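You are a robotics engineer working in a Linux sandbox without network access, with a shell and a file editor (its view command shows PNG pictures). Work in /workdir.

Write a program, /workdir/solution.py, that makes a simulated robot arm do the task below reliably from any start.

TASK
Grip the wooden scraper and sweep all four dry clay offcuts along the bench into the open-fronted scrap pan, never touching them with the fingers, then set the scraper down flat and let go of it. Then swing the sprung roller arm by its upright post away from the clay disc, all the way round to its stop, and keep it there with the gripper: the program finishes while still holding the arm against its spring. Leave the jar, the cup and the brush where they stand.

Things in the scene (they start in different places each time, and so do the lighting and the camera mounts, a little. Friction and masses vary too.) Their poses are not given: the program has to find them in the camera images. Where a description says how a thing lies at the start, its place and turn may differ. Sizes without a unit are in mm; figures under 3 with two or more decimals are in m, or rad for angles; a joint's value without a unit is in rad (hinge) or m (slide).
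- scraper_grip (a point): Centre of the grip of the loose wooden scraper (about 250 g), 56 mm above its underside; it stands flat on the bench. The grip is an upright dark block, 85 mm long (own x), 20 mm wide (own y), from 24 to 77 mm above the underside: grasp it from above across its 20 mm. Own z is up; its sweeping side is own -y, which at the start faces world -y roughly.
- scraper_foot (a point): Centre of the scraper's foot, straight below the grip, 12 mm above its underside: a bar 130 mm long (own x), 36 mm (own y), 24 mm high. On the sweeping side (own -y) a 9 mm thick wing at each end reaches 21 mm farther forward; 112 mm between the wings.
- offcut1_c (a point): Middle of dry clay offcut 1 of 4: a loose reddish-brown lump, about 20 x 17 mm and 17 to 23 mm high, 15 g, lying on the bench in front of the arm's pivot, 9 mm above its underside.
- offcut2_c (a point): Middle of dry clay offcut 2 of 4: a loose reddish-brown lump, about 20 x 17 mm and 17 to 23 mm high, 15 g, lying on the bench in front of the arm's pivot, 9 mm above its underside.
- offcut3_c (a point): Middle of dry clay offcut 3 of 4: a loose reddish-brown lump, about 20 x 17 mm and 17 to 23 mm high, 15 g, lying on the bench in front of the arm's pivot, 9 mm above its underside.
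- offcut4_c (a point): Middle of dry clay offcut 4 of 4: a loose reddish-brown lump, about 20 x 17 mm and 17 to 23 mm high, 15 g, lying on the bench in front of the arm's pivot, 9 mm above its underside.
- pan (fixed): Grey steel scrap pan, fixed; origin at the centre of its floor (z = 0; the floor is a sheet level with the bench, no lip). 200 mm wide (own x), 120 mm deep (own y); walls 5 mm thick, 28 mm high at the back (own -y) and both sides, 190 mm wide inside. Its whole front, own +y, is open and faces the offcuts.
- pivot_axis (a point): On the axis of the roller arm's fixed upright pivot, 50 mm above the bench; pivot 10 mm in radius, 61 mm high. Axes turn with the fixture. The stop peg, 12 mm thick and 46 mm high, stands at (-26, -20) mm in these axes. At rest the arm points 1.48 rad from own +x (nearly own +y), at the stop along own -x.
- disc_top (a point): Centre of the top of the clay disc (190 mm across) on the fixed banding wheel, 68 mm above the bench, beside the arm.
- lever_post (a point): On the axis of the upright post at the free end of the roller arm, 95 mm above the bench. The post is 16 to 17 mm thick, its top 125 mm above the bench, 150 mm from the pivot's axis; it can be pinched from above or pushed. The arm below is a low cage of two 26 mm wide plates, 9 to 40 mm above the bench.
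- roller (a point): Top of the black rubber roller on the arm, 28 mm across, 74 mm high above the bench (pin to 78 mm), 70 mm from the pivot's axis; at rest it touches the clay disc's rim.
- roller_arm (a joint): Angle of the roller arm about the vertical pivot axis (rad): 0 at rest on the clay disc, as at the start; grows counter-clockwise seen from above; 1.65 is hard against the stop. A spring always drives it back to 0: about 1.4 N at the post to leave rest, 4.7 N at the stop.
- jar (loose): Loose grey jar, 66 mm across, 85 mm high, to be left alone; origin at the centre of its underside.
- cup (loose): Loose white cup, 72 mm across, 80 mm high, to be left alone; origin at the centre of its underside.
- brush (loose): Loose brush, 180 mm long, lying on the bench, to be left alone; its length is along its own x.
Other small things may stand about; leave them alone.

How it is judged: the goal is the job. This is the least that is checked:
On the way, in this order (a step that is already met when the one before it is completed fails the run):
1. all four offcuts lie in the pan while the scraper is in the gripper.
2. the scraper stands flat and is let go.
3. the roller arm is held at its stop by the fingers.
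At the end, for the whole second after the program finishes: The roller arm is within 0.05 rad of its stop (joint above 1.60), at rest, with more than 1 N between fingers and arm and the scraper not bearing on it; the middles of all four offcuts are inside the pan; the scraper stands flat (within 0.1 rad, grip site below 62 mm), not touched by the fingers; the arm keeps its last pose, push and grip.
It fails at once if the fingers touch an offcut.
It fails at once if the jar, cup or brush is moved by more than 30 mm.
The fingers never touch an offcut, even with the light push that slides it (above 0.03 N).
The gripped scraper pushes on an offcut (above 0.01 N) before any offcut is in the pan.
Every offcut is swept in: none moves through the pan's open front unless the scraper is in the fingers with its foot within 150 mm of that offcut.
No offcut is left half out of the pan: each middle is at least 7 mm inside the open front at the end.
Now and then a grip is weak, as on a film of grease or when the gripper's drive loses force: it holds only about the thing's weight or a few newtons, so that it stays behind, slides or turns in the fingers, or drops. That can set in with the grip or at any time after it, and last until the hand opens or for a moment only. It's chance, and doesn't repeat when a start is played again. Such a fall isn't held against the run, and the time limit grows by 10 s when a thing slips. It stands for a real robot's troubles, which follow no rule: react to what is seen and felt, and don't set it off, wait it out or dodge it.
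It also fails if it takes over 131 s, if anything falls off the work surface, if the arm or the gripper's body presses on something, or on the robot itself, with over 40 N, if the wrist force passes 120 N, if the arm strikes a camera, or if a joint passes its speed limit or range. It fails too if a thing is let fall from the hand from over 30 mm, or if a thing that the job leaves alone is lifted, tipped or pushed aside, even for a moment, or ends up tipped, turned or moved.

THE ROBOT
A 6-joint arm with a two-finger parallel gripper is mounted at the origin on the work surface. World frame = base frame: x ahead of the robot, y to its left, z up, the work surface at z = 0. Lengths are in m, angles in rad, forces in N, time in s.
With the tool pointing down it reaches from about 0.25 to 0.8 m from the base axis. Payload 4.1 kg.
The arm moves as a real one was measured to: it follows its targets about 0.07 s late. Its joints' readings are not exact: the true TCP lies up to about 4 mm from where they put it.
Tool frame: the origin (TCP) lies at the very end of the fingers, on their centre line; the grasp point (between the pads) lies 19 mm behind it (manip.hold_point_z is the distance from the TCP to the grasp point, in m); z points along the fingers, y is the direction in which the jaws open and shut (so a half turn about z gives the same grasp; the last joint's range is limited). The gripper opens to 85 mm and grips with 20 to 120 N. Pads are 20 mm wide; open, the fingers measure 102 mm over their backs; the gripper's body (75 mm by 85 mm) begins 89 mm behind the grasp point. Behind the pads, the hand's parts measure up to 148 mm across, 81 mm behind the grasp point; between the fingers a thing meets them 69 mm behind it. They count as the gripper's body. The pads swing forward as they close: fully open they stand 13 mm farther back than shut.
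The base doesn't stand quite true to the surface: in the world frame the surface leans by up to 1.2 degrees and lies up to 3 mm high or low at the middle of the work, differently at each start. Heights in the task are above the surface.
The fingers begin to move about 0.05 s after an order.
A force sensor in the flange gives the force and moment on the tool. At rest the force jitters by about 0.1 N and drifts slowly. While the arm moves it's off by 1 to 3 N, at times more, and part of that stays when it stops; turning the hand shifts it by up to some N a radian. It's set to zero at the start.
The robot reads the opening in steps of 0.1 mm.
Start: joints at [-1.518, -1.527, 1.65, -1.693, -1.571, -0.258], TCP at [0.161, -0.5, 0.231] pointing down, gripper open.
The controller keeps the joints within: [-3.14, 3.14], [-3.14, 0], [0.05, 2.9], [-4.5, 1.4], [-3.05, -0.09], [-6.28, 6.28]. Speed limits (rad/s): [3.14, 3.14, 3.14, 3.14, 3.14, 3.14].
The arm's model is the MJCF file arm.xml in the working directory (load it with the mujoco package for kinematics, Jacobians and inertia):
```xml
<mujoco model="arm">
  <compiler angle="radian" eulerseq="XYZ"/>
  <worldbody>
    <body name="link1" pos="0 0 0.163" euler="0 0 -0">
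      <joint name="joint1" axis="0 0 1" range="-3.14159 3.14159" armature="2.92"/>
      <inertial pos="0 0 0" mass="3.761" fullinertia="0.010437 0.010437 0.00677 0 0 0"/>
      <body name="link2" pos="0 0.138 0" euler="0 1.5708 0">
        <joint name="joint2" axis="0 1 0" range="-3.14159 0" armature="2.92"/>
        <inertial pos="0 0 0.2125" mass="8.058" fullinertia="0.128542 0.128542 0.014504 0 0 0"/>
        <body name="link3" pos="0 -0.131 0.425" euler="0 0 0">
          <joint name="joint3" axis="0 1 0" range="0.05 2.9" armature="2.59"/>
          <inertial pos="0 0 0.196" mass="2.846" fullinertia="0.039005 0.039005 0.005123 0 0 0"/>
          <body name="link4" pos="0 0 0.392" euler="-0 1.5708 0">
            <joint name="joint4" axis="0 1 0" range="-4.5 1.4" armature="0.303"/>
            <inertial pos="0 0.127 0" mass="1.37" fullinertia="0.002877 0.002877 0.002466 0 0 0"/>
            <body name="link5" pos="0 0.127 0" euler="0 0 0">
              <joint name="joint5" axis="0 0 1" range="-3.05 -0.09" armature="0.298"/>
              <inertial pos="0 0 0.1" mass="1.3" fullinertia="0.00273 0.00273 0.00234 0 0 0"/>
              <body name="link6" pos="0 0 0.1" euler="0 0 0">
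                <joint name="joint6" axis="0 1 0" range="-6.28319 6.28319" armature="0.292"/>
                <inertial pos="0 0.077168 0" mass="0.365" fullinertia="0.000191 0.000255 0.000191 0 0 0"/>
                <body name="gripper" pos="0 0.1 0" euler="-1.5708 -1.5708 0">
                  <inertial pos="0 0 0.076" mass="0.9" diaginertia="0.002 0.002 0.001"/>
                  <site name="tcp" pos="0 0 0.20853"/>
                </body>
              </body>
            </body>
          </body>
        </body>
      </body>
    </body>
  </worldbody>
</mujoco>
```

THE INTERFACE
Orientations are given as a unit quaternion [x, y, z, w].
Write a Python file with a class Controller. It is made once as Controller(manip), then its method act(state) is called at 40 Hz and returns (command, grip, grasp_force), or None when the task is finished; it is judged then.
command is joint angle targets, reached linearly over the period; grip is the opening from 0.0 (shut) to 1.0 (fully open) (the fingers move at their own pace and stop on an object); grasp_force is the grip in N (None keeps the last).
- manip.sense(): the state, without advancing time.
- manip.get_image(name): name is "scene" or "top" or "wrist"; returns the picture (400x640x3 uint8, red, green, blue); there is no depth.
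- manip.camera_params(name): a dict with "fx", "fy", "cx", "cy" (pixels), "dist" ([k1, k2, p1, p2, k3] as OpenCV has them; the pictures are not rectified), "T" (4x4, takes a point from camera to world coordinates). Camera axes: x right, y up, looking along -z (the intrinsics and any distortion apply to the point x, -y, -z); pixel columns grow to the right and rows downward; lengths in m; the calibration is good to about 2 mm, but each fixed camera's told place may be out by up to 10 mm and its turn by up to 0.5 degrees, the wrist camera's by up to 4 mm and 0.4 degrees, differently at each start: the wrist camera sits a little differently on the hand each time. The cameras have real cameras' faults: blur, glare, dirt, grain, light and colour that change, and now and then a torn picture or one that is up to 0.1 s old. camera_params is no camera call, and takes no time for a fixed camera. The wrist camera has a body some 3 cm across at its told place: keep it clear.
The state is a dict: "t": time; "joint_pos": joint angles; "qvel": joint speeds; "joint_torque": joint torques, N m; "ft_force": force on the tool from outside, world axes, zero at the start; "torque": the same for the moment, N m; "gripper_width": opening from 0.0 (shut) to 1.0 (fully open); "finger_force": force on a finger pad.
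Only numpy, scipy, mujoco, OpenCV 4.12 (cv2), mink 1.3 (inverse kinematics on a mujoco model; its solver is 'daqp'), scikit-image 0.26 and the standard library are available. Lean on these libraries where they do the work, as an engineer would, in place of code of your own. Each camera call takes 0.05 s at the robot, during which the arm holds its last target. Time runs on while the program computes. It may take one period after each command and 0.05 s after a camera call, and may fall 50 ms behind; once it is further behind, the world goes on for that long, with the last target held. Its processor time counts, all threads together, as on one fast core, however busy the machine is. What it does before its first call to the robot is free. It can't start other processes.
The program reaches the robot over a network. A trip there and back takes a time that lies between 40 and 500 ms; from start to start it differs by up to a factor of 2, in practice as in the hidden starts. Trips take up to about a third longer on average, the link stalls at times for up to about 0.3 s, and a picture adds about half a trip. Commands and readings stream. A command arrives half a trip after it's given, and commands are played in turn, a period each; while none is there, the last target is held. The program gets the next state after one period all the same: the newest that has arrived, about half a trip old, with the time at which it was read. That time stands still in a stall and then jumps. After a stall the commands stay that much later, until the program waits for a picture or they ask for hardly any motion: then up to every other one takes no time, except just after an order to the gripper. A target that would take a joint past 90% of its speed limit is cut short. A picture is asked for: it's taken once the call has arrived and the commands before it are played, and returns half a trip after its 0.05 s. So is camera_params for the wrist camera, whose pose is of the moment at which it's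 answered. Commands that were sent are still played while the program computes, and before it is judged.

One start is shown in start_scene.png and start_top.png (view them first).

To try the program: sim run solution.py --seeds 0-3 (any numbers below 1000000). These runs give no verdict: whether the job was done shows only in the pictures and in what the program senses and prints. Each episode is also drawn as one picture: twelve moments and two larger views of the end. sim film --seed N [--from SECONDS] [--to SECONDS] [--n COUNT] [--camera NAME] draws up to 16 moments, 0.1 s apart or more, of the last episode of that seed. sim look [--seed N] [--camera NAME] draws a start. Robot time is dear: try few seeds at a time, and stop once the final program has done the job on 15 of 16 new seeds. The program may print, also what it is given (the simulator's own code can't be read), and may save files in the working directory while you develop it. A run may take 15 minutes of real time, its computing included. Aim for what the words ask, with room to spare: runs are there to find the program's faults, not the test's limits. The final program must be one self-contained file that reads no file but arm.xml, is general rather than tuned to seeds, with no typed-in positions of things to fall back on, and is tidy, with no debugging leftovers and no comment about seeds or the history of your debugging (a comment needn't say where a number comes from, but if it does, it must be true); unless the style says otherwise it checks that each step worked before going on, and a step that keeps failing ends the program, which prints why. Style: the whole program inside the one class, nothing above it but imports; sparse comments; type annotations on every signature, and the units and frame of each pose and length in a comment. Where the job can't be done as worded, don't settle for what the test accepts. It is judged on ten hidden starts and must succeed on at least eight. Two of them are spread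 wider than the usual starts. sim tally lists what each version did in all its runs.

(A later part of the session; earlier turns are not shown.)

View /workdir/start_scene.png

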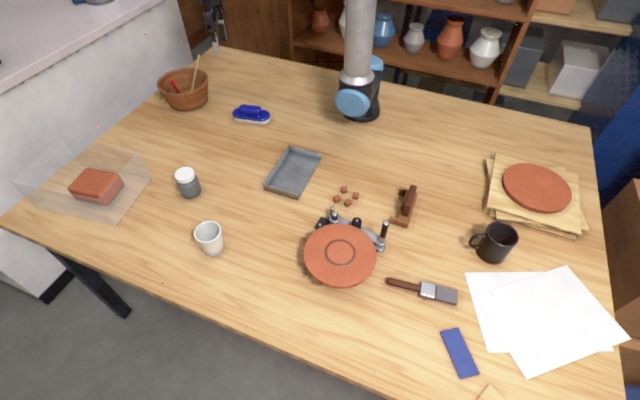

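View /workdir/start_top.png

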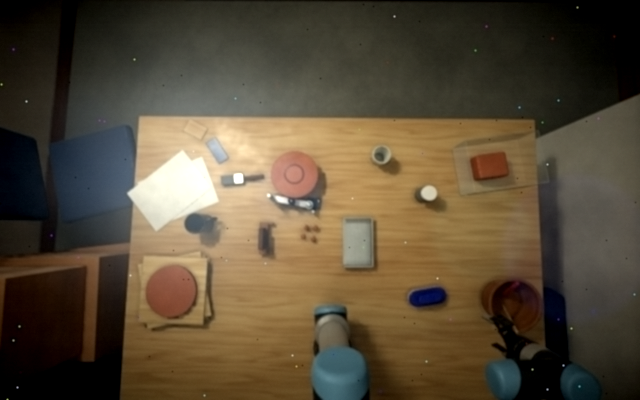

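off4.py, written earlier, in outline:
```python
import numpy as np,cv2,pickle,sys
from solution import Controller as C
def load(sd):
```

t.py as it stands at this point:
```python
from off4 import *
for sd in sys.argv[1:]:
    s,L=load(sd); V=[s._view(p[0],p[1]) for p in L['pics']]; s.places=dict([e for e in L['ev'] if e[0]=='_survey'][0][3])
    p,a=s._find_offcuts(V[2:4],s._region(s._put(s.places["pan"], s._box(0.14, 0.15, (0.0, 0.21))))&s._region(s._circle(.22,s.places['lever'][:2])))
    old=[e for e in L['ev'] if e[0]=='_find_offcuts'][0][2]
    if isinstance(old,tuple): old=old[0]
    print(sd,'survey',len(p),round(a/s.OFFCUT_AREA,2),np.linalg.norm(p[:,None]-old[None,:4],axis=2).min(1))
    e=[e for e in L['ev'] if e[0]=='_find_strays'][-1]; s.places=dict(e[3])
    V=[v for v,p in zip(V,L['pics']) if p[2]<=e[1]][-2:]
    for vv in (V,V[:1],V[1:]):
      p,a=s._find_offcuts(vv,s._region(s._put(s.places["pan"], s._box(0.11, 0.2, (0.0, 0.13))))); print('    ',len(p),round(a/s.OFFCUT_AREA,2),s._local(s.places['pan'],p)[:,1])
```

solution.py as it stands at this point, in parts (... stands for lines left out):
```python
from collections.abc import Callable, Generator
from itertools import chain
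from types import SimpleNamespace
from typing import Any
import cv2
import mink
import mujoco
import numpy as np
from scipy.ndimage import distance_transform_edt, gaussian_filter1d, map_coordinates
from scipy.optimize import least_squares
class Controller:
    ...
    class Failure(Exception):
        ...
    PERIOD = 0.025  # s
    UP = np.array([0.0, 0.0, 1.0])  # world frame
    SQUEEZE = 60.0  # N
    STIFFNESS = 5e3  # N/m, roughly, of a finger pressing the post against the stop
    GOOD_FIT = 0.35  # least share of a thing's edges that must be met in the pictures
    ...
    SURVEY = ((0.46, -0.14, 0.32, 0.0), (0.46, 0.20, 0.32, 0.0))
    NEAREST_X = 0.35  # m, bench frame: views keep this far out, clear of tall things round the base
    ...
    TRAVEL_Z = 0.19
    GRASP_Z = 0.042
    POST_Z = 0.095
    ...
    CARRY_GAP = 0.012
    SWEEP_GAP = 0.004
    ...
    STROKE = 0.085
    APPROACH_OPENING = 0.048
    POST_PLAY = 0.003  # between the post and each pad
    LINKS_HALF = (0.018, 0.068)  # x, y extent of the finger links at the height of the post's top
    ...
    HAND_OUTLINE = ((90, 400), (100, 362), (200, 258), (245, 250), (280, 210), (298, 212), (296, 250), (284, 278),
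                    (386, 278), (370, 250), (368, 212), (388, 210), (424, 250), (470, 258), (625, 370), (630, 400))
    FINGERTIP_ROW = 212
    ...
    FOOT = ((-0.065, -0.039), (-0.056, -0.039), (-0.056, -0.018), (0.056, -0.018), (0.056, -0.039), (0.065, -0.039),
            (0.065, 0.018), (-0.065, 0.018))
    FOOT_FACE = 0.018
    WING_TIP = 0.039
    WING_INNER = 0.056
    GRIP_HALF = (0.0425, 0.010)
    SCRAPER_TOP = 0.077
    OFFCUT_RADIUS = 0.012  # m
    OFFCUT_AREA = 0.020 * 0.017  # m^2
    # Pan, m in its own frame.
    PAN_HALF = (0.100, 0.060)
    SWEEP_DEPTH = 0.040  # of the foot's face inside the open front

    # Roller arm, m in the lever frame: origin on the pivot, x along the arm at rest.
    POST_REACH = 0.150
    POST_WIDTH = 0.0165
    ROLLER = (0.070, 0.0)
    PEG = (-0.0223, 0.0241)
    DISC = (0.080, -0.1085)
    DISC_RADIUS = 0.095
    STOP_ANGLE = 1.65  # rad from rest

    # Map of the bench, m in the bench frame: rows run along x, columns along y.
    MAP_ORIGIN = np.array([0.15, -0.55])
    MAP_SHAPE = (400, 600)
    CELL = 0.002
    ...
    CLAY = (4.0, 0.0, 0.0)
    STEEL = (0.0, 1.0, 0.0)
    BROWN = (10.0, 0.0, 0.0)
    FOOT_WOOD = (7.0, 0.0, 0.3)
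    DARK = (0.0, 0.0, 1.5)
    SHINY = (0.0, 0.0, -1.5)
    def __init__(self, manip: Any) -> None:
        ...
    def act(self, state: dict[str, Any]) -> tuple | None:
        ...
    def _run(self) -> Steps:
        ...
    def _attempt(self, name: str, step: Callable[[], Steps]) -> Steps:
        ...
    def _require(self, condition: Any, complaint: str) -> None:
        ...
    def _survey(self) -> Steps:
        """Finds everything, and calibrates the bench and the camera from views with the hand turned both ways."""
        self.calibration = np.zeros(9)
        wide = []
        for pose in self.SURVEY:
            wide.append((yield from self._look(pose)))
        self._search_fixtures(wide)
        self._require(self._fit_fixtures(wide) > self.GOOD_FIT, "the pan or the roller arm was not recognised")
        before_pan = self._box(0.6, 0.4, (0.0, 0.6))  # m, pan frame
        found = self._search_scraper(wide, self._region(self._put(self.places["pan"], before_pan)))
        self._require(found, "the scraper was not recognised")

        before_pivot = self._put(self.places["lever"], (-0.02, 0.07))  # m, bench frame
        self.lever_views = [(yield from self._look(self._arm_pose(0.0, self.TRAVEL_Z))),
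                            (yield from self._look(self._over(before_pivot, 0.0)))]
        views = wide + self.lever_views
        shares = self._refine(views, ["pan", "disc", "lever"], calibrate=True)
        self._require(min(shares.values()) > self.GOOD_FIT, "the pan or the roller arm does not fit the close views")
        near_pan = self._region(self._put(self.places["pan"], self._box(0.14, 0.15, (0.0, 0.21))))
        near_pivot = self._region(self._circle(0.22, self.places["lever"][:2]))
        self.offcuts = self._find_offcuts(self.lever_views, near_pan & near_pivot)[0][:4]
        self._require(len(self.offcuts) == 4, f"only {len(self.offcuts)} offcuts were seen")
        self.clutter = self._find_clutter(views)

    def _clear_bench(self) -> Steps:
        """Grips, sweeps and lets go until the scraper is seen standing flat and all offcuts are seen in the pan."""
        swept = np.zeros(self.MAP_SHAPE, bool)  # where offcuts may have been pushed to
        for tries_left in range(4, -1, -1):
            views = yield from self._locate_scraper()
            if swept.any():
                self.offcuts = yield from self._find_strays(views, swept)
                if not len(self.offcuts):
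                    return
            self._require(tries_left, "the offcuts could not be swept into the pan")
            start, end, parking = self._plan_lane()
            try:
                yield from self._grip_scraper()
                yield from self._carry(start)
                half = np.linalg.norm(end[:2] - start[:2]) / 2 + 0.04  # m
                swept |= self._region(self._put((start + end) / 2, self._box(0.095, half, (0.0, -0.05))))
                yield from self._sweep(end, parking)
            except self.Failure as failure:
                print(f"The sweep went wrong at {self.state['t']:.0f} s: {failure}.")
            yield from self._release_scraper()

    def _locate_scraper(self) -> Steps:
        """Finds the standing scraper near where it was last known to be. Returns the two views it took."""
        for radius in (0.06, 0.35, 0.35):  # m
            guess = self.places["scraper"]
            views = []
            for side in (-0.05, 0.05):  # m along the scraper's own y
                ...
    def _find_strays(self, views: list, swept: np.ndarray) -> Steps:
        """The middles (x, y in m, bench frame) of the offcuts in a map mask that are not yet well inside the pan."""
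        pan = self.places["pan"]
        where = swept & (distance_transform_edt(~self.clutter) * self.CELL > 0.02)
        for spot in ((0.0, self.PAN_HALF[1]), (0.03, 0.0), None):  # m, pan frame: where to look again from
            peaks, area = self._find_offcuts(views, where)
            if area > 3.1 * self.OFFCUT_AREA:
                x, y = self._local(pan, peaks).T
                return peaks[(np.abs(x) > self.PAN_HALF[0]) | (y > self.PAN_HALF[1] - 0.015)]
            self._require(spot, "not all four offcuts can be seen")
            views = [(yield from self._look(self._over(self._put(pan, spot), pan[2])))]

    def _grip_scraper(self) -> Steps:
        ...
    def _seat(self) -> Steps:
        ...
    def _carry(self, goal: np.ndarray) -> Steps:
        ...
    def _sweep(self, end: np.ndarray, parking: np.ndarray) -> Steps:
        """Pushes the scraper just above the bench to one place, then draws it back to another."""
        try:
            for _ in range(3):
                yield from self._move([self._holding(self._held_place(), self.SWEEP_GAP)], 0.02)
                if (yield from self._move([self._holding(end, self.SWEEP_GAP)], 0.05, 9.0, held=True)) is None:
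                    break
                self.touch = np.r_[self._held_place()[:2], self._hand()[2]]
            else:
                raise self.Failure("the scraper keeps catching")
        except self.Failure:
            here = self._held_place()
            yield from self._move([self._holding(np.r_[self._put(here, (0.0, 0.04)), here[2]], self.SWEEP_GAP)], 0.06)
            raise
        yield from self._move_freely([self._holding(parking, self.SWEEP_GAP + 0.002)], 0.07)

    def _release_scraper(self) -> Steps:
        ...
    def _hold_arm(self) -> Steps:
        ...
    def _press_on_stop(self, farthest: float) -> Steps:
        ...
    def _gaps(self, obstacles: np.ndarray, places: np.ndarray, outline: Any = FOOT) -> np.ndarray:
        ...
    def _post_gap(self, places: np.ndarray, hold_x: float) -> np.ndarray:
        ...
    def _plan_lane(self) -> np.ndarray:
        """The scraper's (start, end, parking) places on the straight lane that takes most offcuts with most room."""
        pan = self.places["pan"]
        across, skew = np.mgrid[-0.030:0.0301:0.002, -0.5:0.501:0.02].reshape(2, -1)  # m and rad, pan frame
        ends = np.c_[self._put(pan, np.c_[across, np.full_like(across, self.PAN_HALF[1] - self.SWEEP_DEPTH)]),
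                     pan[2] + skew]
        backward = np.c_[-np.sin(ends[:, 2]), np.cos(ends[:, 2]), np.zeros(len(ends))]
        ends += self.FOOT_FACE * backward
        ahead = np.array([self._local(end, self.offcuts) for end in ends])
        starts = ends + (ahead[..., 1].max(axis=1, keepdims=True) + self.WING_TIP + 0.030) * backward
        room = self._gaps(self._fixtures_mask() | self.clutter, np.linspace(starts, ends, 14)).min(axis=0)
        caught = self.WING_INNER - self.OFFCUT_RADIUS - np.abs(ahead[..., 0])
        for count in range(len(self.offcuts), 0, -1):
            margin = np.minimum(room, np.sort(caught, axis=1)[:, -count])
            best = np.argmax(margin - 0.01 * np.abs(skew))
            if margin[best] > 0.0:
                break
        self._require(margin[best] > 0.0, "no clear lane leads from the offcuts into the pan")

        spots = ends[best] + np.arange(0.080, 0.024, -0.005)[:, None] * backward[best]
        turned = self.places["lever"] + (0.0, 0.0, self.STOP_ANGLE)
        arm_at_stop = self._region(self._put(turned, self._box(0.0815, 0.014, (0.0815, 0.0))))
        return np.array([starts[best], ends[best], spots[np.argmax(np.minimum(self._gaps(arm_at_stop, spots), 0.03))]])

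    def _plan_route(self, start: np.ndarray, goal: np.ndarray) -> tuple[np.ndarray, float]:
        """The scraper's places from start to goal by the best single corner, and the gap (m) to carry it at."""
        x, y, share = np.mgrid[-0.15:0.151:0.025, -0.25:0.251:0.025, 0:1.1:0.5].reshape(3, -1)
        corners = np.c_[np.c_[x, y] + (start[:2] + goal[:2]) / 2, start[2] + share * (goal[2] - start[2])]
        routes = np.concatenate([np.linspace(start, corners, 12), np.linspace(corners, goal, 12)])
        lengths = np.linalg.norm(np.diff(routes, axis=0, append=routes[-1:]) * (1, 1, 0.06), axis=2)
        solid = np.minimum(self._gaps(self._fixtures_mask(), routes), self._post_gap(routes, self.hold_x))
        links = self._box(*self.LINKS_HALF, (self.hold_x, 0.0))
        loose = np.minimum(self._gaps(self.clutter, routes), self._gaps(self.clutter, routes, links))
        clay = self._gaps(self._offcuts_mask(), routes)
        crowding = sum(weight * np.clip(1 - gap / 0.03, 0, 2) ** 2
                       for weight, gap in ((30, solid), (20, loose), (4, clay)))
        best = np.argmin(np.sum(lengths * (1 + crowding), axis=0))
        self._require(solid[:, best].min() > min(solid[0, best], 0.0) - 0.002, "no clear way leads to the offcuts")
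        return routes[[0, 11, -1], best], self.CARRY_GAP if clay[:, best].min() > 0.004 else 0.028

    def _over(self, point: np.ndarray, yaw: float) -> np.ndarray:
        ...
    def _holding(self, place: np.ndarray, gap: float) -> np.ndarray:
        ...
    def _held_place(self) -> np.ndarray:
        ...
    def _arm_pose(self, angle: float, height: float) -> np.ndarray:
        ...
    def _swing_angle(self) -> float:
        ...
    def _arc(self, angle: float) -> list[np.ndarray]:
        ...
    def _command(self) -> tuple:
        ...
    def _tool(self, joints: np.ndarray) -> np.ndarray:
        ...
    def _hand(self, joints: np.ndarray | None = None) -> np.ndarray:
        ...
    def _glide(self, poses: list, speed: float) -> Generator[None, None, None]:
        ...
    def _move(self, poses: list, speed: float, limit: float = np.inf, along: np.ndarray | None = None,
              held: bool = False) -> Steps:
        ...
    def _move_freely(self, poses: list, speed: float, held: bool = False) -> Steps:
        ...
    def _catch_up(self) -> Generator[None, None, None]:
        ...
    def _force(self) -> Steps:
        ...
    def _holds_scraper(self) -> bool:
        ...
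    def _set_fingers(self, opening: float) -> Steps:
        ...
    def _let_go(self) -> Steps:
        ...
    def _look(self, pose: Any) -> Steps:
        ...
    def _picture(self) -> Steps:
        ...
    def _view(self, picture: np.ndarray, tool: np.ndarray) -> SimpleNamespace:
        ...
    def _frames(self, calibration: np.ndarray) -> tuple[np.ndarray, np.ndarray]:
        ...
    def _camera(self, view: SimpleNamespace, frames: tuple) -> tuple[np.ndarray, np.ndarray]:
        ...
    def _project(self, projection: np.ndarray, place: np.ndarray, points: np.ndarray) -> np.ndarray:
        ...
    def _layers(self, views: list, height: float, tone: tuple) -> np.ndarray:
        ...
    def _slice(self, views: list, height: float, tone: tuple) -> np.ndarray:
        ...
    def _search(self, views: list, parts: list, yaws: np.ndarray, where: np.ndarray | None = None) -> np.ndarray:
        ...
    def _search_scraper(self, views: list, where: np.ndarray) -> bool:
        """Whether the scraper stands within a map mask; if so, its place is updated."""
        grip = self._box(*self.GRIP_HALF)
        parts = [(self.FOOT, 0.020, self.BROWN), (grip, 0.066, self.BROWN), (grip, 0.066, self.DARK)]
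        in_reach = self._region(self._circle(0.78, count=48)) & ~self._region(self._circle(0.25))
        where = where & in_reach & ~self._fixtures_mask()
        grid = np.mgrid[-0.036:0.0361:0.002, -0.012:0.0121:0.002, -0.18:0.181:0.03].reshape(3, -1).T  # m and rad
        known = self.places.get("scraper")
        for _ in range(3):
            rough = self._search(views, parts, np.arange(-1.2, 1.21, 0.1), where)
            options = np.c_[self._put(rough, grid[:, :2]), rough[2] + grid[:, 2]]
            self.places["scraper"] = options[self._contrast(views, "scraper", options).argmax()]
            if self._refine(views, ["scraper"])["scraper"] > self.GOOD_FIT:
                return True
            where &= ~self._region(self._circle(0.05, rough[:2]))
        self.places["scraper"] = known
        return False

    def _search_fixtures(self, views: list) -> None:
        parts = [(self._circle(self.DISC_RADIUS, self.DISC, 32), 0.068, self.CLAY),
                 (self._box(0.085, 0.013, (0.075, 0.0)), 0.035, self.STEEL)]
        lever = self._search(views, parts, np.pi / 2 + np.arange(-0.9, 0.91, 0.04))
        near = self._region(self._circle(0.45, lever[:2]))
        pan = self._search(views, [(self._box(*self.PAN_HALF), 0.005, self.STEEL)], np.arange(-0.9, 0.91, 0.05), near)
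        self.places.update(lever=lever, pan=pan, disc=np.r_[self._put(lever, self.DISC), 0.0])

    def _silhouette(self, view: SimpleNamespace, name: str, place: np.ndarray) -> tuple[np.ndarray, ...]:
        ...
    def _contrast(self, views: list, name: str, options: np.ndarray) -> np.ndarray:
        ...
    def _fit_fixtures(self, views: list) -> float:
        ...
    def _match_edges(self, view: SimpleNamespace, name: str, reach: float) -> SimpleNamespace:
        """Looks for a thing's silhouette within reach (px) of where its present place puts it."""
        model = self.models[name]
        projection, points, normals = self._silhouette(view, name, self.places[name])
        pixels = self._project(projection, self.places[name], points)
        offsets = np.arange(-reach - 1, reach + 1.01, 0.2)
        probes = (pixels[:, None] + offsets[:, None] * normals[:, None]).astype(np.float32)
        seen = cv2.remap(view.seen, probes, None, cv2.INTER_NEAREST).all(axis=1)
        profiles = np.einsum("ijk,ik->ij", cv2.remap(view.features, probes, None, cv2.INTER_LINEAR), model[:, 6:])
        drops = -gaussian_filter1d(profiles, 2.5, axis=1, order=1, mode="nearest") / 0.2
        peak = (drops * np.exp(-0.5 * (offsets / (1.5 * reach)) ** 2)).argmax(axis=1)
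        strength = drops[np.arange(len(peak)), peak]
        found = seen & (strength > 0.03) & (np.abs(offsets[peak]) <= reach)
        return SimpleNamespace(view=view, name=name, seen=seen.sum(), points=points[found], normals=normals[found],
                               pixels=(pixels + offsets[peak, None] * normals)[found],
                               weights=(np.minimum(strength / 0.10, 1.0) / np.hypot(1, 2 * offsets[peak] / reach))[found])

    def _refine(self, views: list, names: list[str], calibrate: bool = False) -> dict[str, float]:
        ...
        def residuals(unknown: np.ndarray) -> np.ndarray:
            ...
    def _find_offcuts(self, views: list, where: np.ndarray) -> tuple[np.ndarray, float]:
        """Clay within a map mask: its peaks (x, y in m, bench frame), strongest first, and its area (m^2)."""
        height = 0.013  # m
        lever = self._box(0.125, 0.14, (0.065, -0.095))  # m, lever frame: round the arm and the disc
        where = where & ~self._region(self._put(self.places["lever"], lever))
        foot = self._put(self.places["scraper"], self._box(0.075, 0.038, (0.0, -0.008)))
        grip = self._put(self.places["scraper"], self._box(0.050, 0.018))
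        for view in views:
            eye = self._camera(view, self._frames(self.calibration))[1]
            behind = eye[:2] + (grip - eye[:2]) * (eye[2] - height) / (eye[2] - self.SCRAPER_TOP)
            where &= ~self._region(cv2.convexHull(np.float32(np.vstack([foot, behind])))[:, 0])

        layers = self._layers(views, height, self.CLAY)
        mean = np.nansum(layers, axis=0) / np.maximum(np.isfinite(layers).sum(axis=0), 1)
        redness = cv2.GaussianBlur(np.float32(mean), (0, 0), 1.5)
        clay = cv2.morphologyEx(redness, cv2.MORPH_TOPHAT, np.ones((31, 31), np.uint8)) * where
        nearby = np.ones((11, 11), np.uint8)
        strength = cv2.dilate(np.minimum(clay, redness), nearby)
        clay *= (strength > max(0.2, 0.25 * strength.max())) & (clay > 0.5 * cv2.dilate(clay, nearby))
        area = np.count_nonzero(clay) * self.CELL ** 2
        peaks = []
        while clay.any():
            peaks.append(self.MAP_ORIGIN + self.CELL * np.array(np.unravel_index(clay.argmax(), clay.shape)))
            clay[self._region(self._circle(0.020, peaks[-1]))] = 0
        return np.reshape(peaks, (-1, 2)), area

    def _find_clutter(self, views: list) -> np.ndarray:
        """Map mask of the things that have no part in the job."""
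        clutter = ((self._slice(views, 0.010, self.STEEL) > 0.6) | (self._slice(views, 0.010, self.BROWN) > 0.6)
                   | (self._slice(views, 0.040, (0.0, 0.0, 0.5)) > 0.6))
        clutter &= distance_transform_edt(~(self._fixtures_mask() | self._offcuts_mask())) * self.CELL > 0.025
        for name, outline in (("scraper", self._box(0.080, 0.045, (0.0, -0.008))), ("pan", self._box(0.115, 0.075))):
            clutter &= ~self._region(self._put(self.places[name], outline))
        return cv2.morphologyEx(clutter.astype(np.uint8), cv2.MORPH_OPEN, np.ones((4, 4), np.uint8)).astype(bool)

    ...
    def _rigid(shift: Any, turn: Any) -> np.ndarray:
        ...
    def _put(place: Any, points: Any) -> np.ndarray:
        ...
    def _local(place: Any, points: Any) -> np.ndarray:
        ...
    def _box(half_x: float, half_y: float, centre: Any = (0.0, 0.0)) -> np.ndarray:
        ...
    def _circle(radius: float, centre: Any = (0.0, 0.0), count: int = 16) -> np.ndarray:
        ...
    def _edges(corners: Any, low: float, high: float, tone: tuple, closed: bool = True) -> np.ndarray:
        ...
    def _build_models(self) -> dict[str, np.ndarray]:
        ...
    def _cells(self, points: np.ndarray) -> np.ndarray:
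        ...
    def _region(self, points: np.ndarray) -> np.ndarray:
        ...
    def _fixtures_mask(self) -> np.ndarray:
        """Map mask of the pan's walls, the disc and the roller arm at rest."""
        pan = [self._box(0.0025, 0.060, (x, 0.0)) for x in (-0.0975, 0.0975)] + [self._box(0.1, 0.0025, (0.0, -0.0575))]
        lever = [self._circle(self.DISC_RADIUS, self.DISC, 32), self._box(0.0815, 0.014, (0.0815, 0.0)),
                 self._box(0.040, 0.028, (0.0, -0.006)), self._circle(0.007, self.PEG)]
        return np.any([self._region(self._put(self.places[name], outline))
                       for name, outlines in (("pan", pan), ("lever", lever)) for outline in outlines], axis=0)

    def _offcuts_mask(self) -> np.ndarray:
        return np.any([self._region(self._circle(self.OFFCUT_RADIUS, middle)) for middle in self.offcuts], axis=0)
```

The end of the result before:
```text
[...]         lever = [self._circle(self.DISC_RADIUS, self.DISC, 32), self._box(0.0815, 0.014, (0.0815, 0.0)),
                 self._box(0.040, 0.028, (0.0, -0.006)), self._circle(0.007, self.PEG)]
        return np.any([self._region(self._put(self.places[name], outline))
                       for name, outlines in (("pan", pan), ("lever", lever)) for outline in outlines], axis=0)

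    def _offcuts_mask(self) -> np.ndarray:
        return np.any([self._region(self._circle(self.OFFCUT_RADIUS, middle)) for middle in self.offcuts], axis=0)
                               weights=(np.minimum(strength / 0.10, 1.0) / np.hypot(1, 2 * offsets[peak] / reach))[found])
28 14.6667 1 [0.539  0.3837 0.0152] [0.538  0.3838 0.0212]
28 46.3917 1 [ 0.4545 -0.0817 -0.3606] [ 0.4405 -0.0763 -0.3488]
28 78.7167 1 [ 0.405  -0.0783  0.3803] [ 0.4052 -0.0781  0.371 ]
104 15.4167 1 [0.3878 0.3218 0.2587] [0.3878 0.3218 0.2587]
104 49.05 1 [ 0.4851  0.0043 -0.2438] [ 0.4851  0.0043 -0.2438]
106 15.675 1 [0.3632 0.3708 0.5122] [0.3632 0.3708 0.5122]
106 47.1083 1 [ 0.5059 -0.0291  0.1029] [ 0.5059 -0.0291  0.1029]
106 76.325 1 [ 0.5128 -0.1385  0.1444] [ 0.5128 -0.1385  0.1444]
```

```bash
cd /workdir; python - <<'E'
s=open('solution.py').read()
def rep(a,b):
    global s
    assert s.count(a)==1,(a,s.count(a)); s=s.replace(a,b)
rep('''                self.offcuts = yield from self._find_strays(views, swept)
                if not len(self.offcuts):
                    return
''','''                strays = yield from self._find_strays(views, swept)
                if len(strays):
                    self.offcuts = strays
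                elif self._gaps(self._swing_mask(), self.places["scraper"][None])[0] > 0.005:
                    return
''')
rep('''"""Grips, sweeps and lets go until the scraper is seen standing flat and all offcuts are seen in the pan."""''','''"""Grips, sweeps and lets go until the offcuts are seen in the pan and the scraper flat, clear of the arm."""''')
rep('''        turned = self.places["lever"] + (0.0, 0.0, self.STOP_ANGLE)
        arm_at_stop = self._region(self._put(turned, self._box(0.0815, 0.014, (0.0815, 0.0))))
        return np.array([starts[best], ends[best], spots[np.argmax(np.minimum(self._gaps(arm_at_stop, spots), 0.03))]])
''','''        parking = spots[np.argmax(np.minimum(self._gaps(self._swing_mask(), spots), 0.03))]
        return np.array([starts[best], ends[best], parking])
''')
rep("np.arange(0.080, 0.024, -0.005)[:, None] * backward[best]\n","np.arange(0.080, 0.024, -0.005)[:, None] * backward[best]  # m back along the lane\n")
rep('''self._box(0.0815, 0.014, (0.0815, 0.0)),
''','''self.ARM,
''')
rep("    ROLLER = (0.070, 0.0)\n","    ARM = ((0.0, -0.014), (0.163, -0.014), (0.163, 0.014), (0.0, 0.014))\n    ROLLER = (0.070, 0.0)\n")
rep('''    def _offcuts_mask(self)''','''    def _swing_mask(self) -> np.ndarray:
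        """Map mask of the area that the roller arm swings over."""
        turns = np.linspace(0.0, self.STOP_ANGLE, 12)
        return np.any([self._region(self._put(self.places["lever"] + (0, 0, turn), self.ARM)) for turn in turns], axis=0)

    def _offcuts_mask(self)''')
rep('''        return np.any([self._region(self._put(self.places["lever"] + (0, 0, turn), self.ARM)) for turn in turns], axis=0)
''','''        lever = self.places["lever"]
        return np.any([self._region(self._put(lever + (0.0, 0.0, turn), self.ARM)) for turn in turns], axis=0)
''')
rep("np.linspace(0.0, self.STOP_ANGLE, 12)","np.linspace(0.0, self.STOP_ANGLE, 12)  # rad")
rep('''        return SimpleNamespace(view=view, name=name, seen=seen.sum(), points=points[found], normals=normals[found],
                               pixels=(pixels + offsets[peak, None] * normals)[found],
                               weights=(np.minimum(strength / 0.10, 1.0) / np.hypot(1, 2 * offsets[peak] / reach))[found])
''','''        weights = np.minimum(strength / 0.10, 1.0) / np.hypot(1, 2 * offsets[peak] / reach)
        return SimpleNamespace(view=view, name=name, seen=seen.sum(), points=points[found], normals=normals[found],
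                               pixels=(pixels + offsets[peak, None] * normals)[found], weights=weights[found])
''')
rep('''        near_pan = self._region(self._put(self.places["pan"], self._box(0.14, 0.15, (0.0, 0.21))))
        near_pivot = self._region(self._circle(0.22, self.places["lever"][:2]))
''','''        near_pan = self._region(self._put(self.places["pan"], self._box(0.14, 0.15, (0.0, 0.21))))  # m, pan frame
        near_pivot = self._region(self._circle(0.22, self.places["lever"][:2]))  # m, bench frame
''')
rep('''        grip = self._box(*self.GRIP_HALF)
        parts = [(self.FOOT''','''        grip = self._box(*self.GRIP_HALF)  # m, scraper frame
        parts = [(self.FOOT''')
rep("& ~self._region(self._circle(0.25))\n","& ~self._region(self._circle(0.25))  # m from the base\n")
rep('''    def _search_fixtures(self, views: list) -> None:
''','''    def _search_fixtures(self, views: list) -> None:
        """Rough places of the roller arm, the disc and the pan; outlines in m in their own frames."""
''')
rep('''        foot = self._put(self.places["scraper"], self._box(0.075, 0.038, (0.0, -0.008)))
        grip = self._put(self.places["scraper"], self._box(0.050, 0.018))
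''','''        foot = self._put(self.places["scraper"], self._box(0.075, 0.038, (0.0, -0.008)))  # m, bench frame
        grip = self._put(self.places["scraper"], self._box(0.050, 0.018))  # m, bench frame
''')
rep('"""Map mask of the things that have no part in the job."""','"""Map mask of the things that have no part in the job; outlines in m in the things\' own frames."""')
rep('''"""Map mask of the pan's walls, the disc and the roller arm at rest."""''','''"""Map mask of the pan's walls, the disc and the roller arm at rest; outlines in m in their own frames."""''')
rep("0:1.1:0.5].reshape(3, -1)\n","0:1.1:0.5].reshape(3, -1)  # m, m, share of turn\n")
rep('''            here = self._held_place()
            yield from self._move([self._holding(np.r_[self._put(here, (0.0, 0.04)), here[2]], self.SWEEP_GAP)], 0.06)
''','''            here = self._held_place()
            clear = np.r_[self._put(here, (0.0, 0.04)), here[2]]  # place 0.04 m back from the offcuts
            yield from self._move([self._holding(clear, self.SWEEP_GAP)], 0.06)
''')
open('solution.py','w').write(s)
E
awk 'length>120' solution.py; cat > t.py <<'E'
from off4 import *
for sd in (14,100,101,102,103,104,105,106,17):
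    s,L=load(sd); s.offcuts=[e for e in L['ev'] if e[0]=='_find_offcuts'][0][2]
    if isinstance(s.offcuts,tuple): s.offcuts=s.offcuts[0]
    s.offcuts=s.offcuts[:4]; s.clutter=np.pad(s.clutter,((0,0),(0,40)))&~s._fixtures_mask() if sd!=14 else np.zeros(s.MAP_SHAPE,bool)
    g=s._gaps(s._swing_mask(),s.places['scraper'][None]); lane=s._plan_lane(); st=[e for e in L['ev'] if e[0]=='_locate_scraper'][0][3]['scraper']
    print(sd,g,s._gaps(s._fixtures_mask(),np.linspace(lane[0],lane[1],20)).min().round(3),s._plan_route(st,lane[0])[0][1])
E
python t.py && sim run solution.py --seeds 200-207
```

```text
14 [0.069] 0.018 [0.4342 0.4266 0.1993]
100 [0.0687] 0.016 [ 0.4779  0.1743 -0.1845]
101 [0.0579] 0.019 [ 0.4653  0.4195 -0.1339]
102 [0.0725] 0.017 [ 0.4533  0.2306 -0.1285]
103 [0.0844] 0.02 [ 0.5     0.0824 -0.1461]
104 [0.0635] 0.019 [ 0.4268  0.2973 -0.1741]
105 [0.0806] 0.019 [ 0.4274  0.2877 -0.1648]
106 [0.0753] 0.018 [0.4058 0.3642 0.2988]
17 [0.0719] 0.021 [ 0.5152  0.229  -0.0761]
seed 200: ran (62.17 s, 1.28 s of it while the program computed)
  peaks (forces smoothed over 0.04 s; joint_speed as a share of its limit): {'wrist_N': 41.01, 'joint_speed': 0.6}
  printed:
    Done at 61 s: offcuts in the pan, scraper down, roller arm held at its stop.
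seed 201: ran (64.5 s, 1.51 s of it while the program computed)
  peaks (forces smoothed over 0.04 s; joint_speed as a share of its limit): {'wrist_N': 28.71, 'joint_speed': 0.6}
  printed:
    Done at 63 s: offcuts in the pan, scraper down, roller arm held at its stop.
seed 202: ran (63.48 s, 1.12 s of it while the program computed)
  peaks (forces smoothed over 0.04 s; joint_speed as a share of its limit): {'wrist_N': 25.77, 'joint_speed': 0.59}
  printed:
    Done at 62 s: offcuts in the pan, scraper down, roller arm held at its stop.
seed 203: ran (63.21 s, 1.01 s of it while the program computed)
  peaks (forces smoothed over 0.04 s; joint_speed as a share of its limit): {'wrist_N': 15.47, 'joint_speed': 0.6}
  printed:
    Done at 62 s: offcuts in the pan, scraper down, roller arm held at its stop.
seed 204: ran (66.58 s, 1.5 s of it while the program computed)
  peaks (forces smoothed over 0.04 s; joint_speed as a share of its limit): {'wrist_N': 37.39, 'joint_speed': 0.61}
  printed:
    Done at 65 s: offcuts in the pan, scraper down, roller arm held at its stop.
seed 205: ran (67.78 s, 1.38 s of it while the program computed)
  peaks (forces smoothed over 0.04 s; joint_speed as a share of its limit): {'wrist_N': 29.83, 'joint_speed': 0.61}
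  printed:
    Done at 66 s: offcuts in the pan, scraper down, roller arm held at its stop.
seed 206: ran (63.88 s, 1.45 s of it while the program computed)
  peaks (forces smoothed over 0.04 s; joint_speed as a share of its limit): {'wrist_N': 27.5, 'joint_speed': 0.57}
  printed:
    Done at 62 s: offcuts in the pan, scraper down, roller arm held at its stop.
seed 207: ran (70.93 s, 1.31 s of it while the program computed)
  peaks (forces smoothed over 0.04 s; joint_speed as a share of its limit): {'wrist_N': 39.67, 'joint_speed': 0.61}
  printed:
    Done at 69 s: offcuts in the pan, scraper down, roller arm held at its stop.
seed 200 drawn, picture: /workdir/pics/film_26_200.png
seed 201 drawn, picture: /workdir/pics/film_26_201.png
seed 202 drawn, picture: /workdir/pics/film_26_202.png
seed 203 drawn, picture: /workdir/pics/film_26_203.png
seed 204 drawn, picture: /workdir/pics/film_26_204.png
seed 205 drawn, picture: /workdir/pics/film_26_205.png
seed 206 drawn, picture: /workdir/pics/film_26_206.png
seed 207 drawn, picture: /workdir/pics/film_26_207.png
8 run
```

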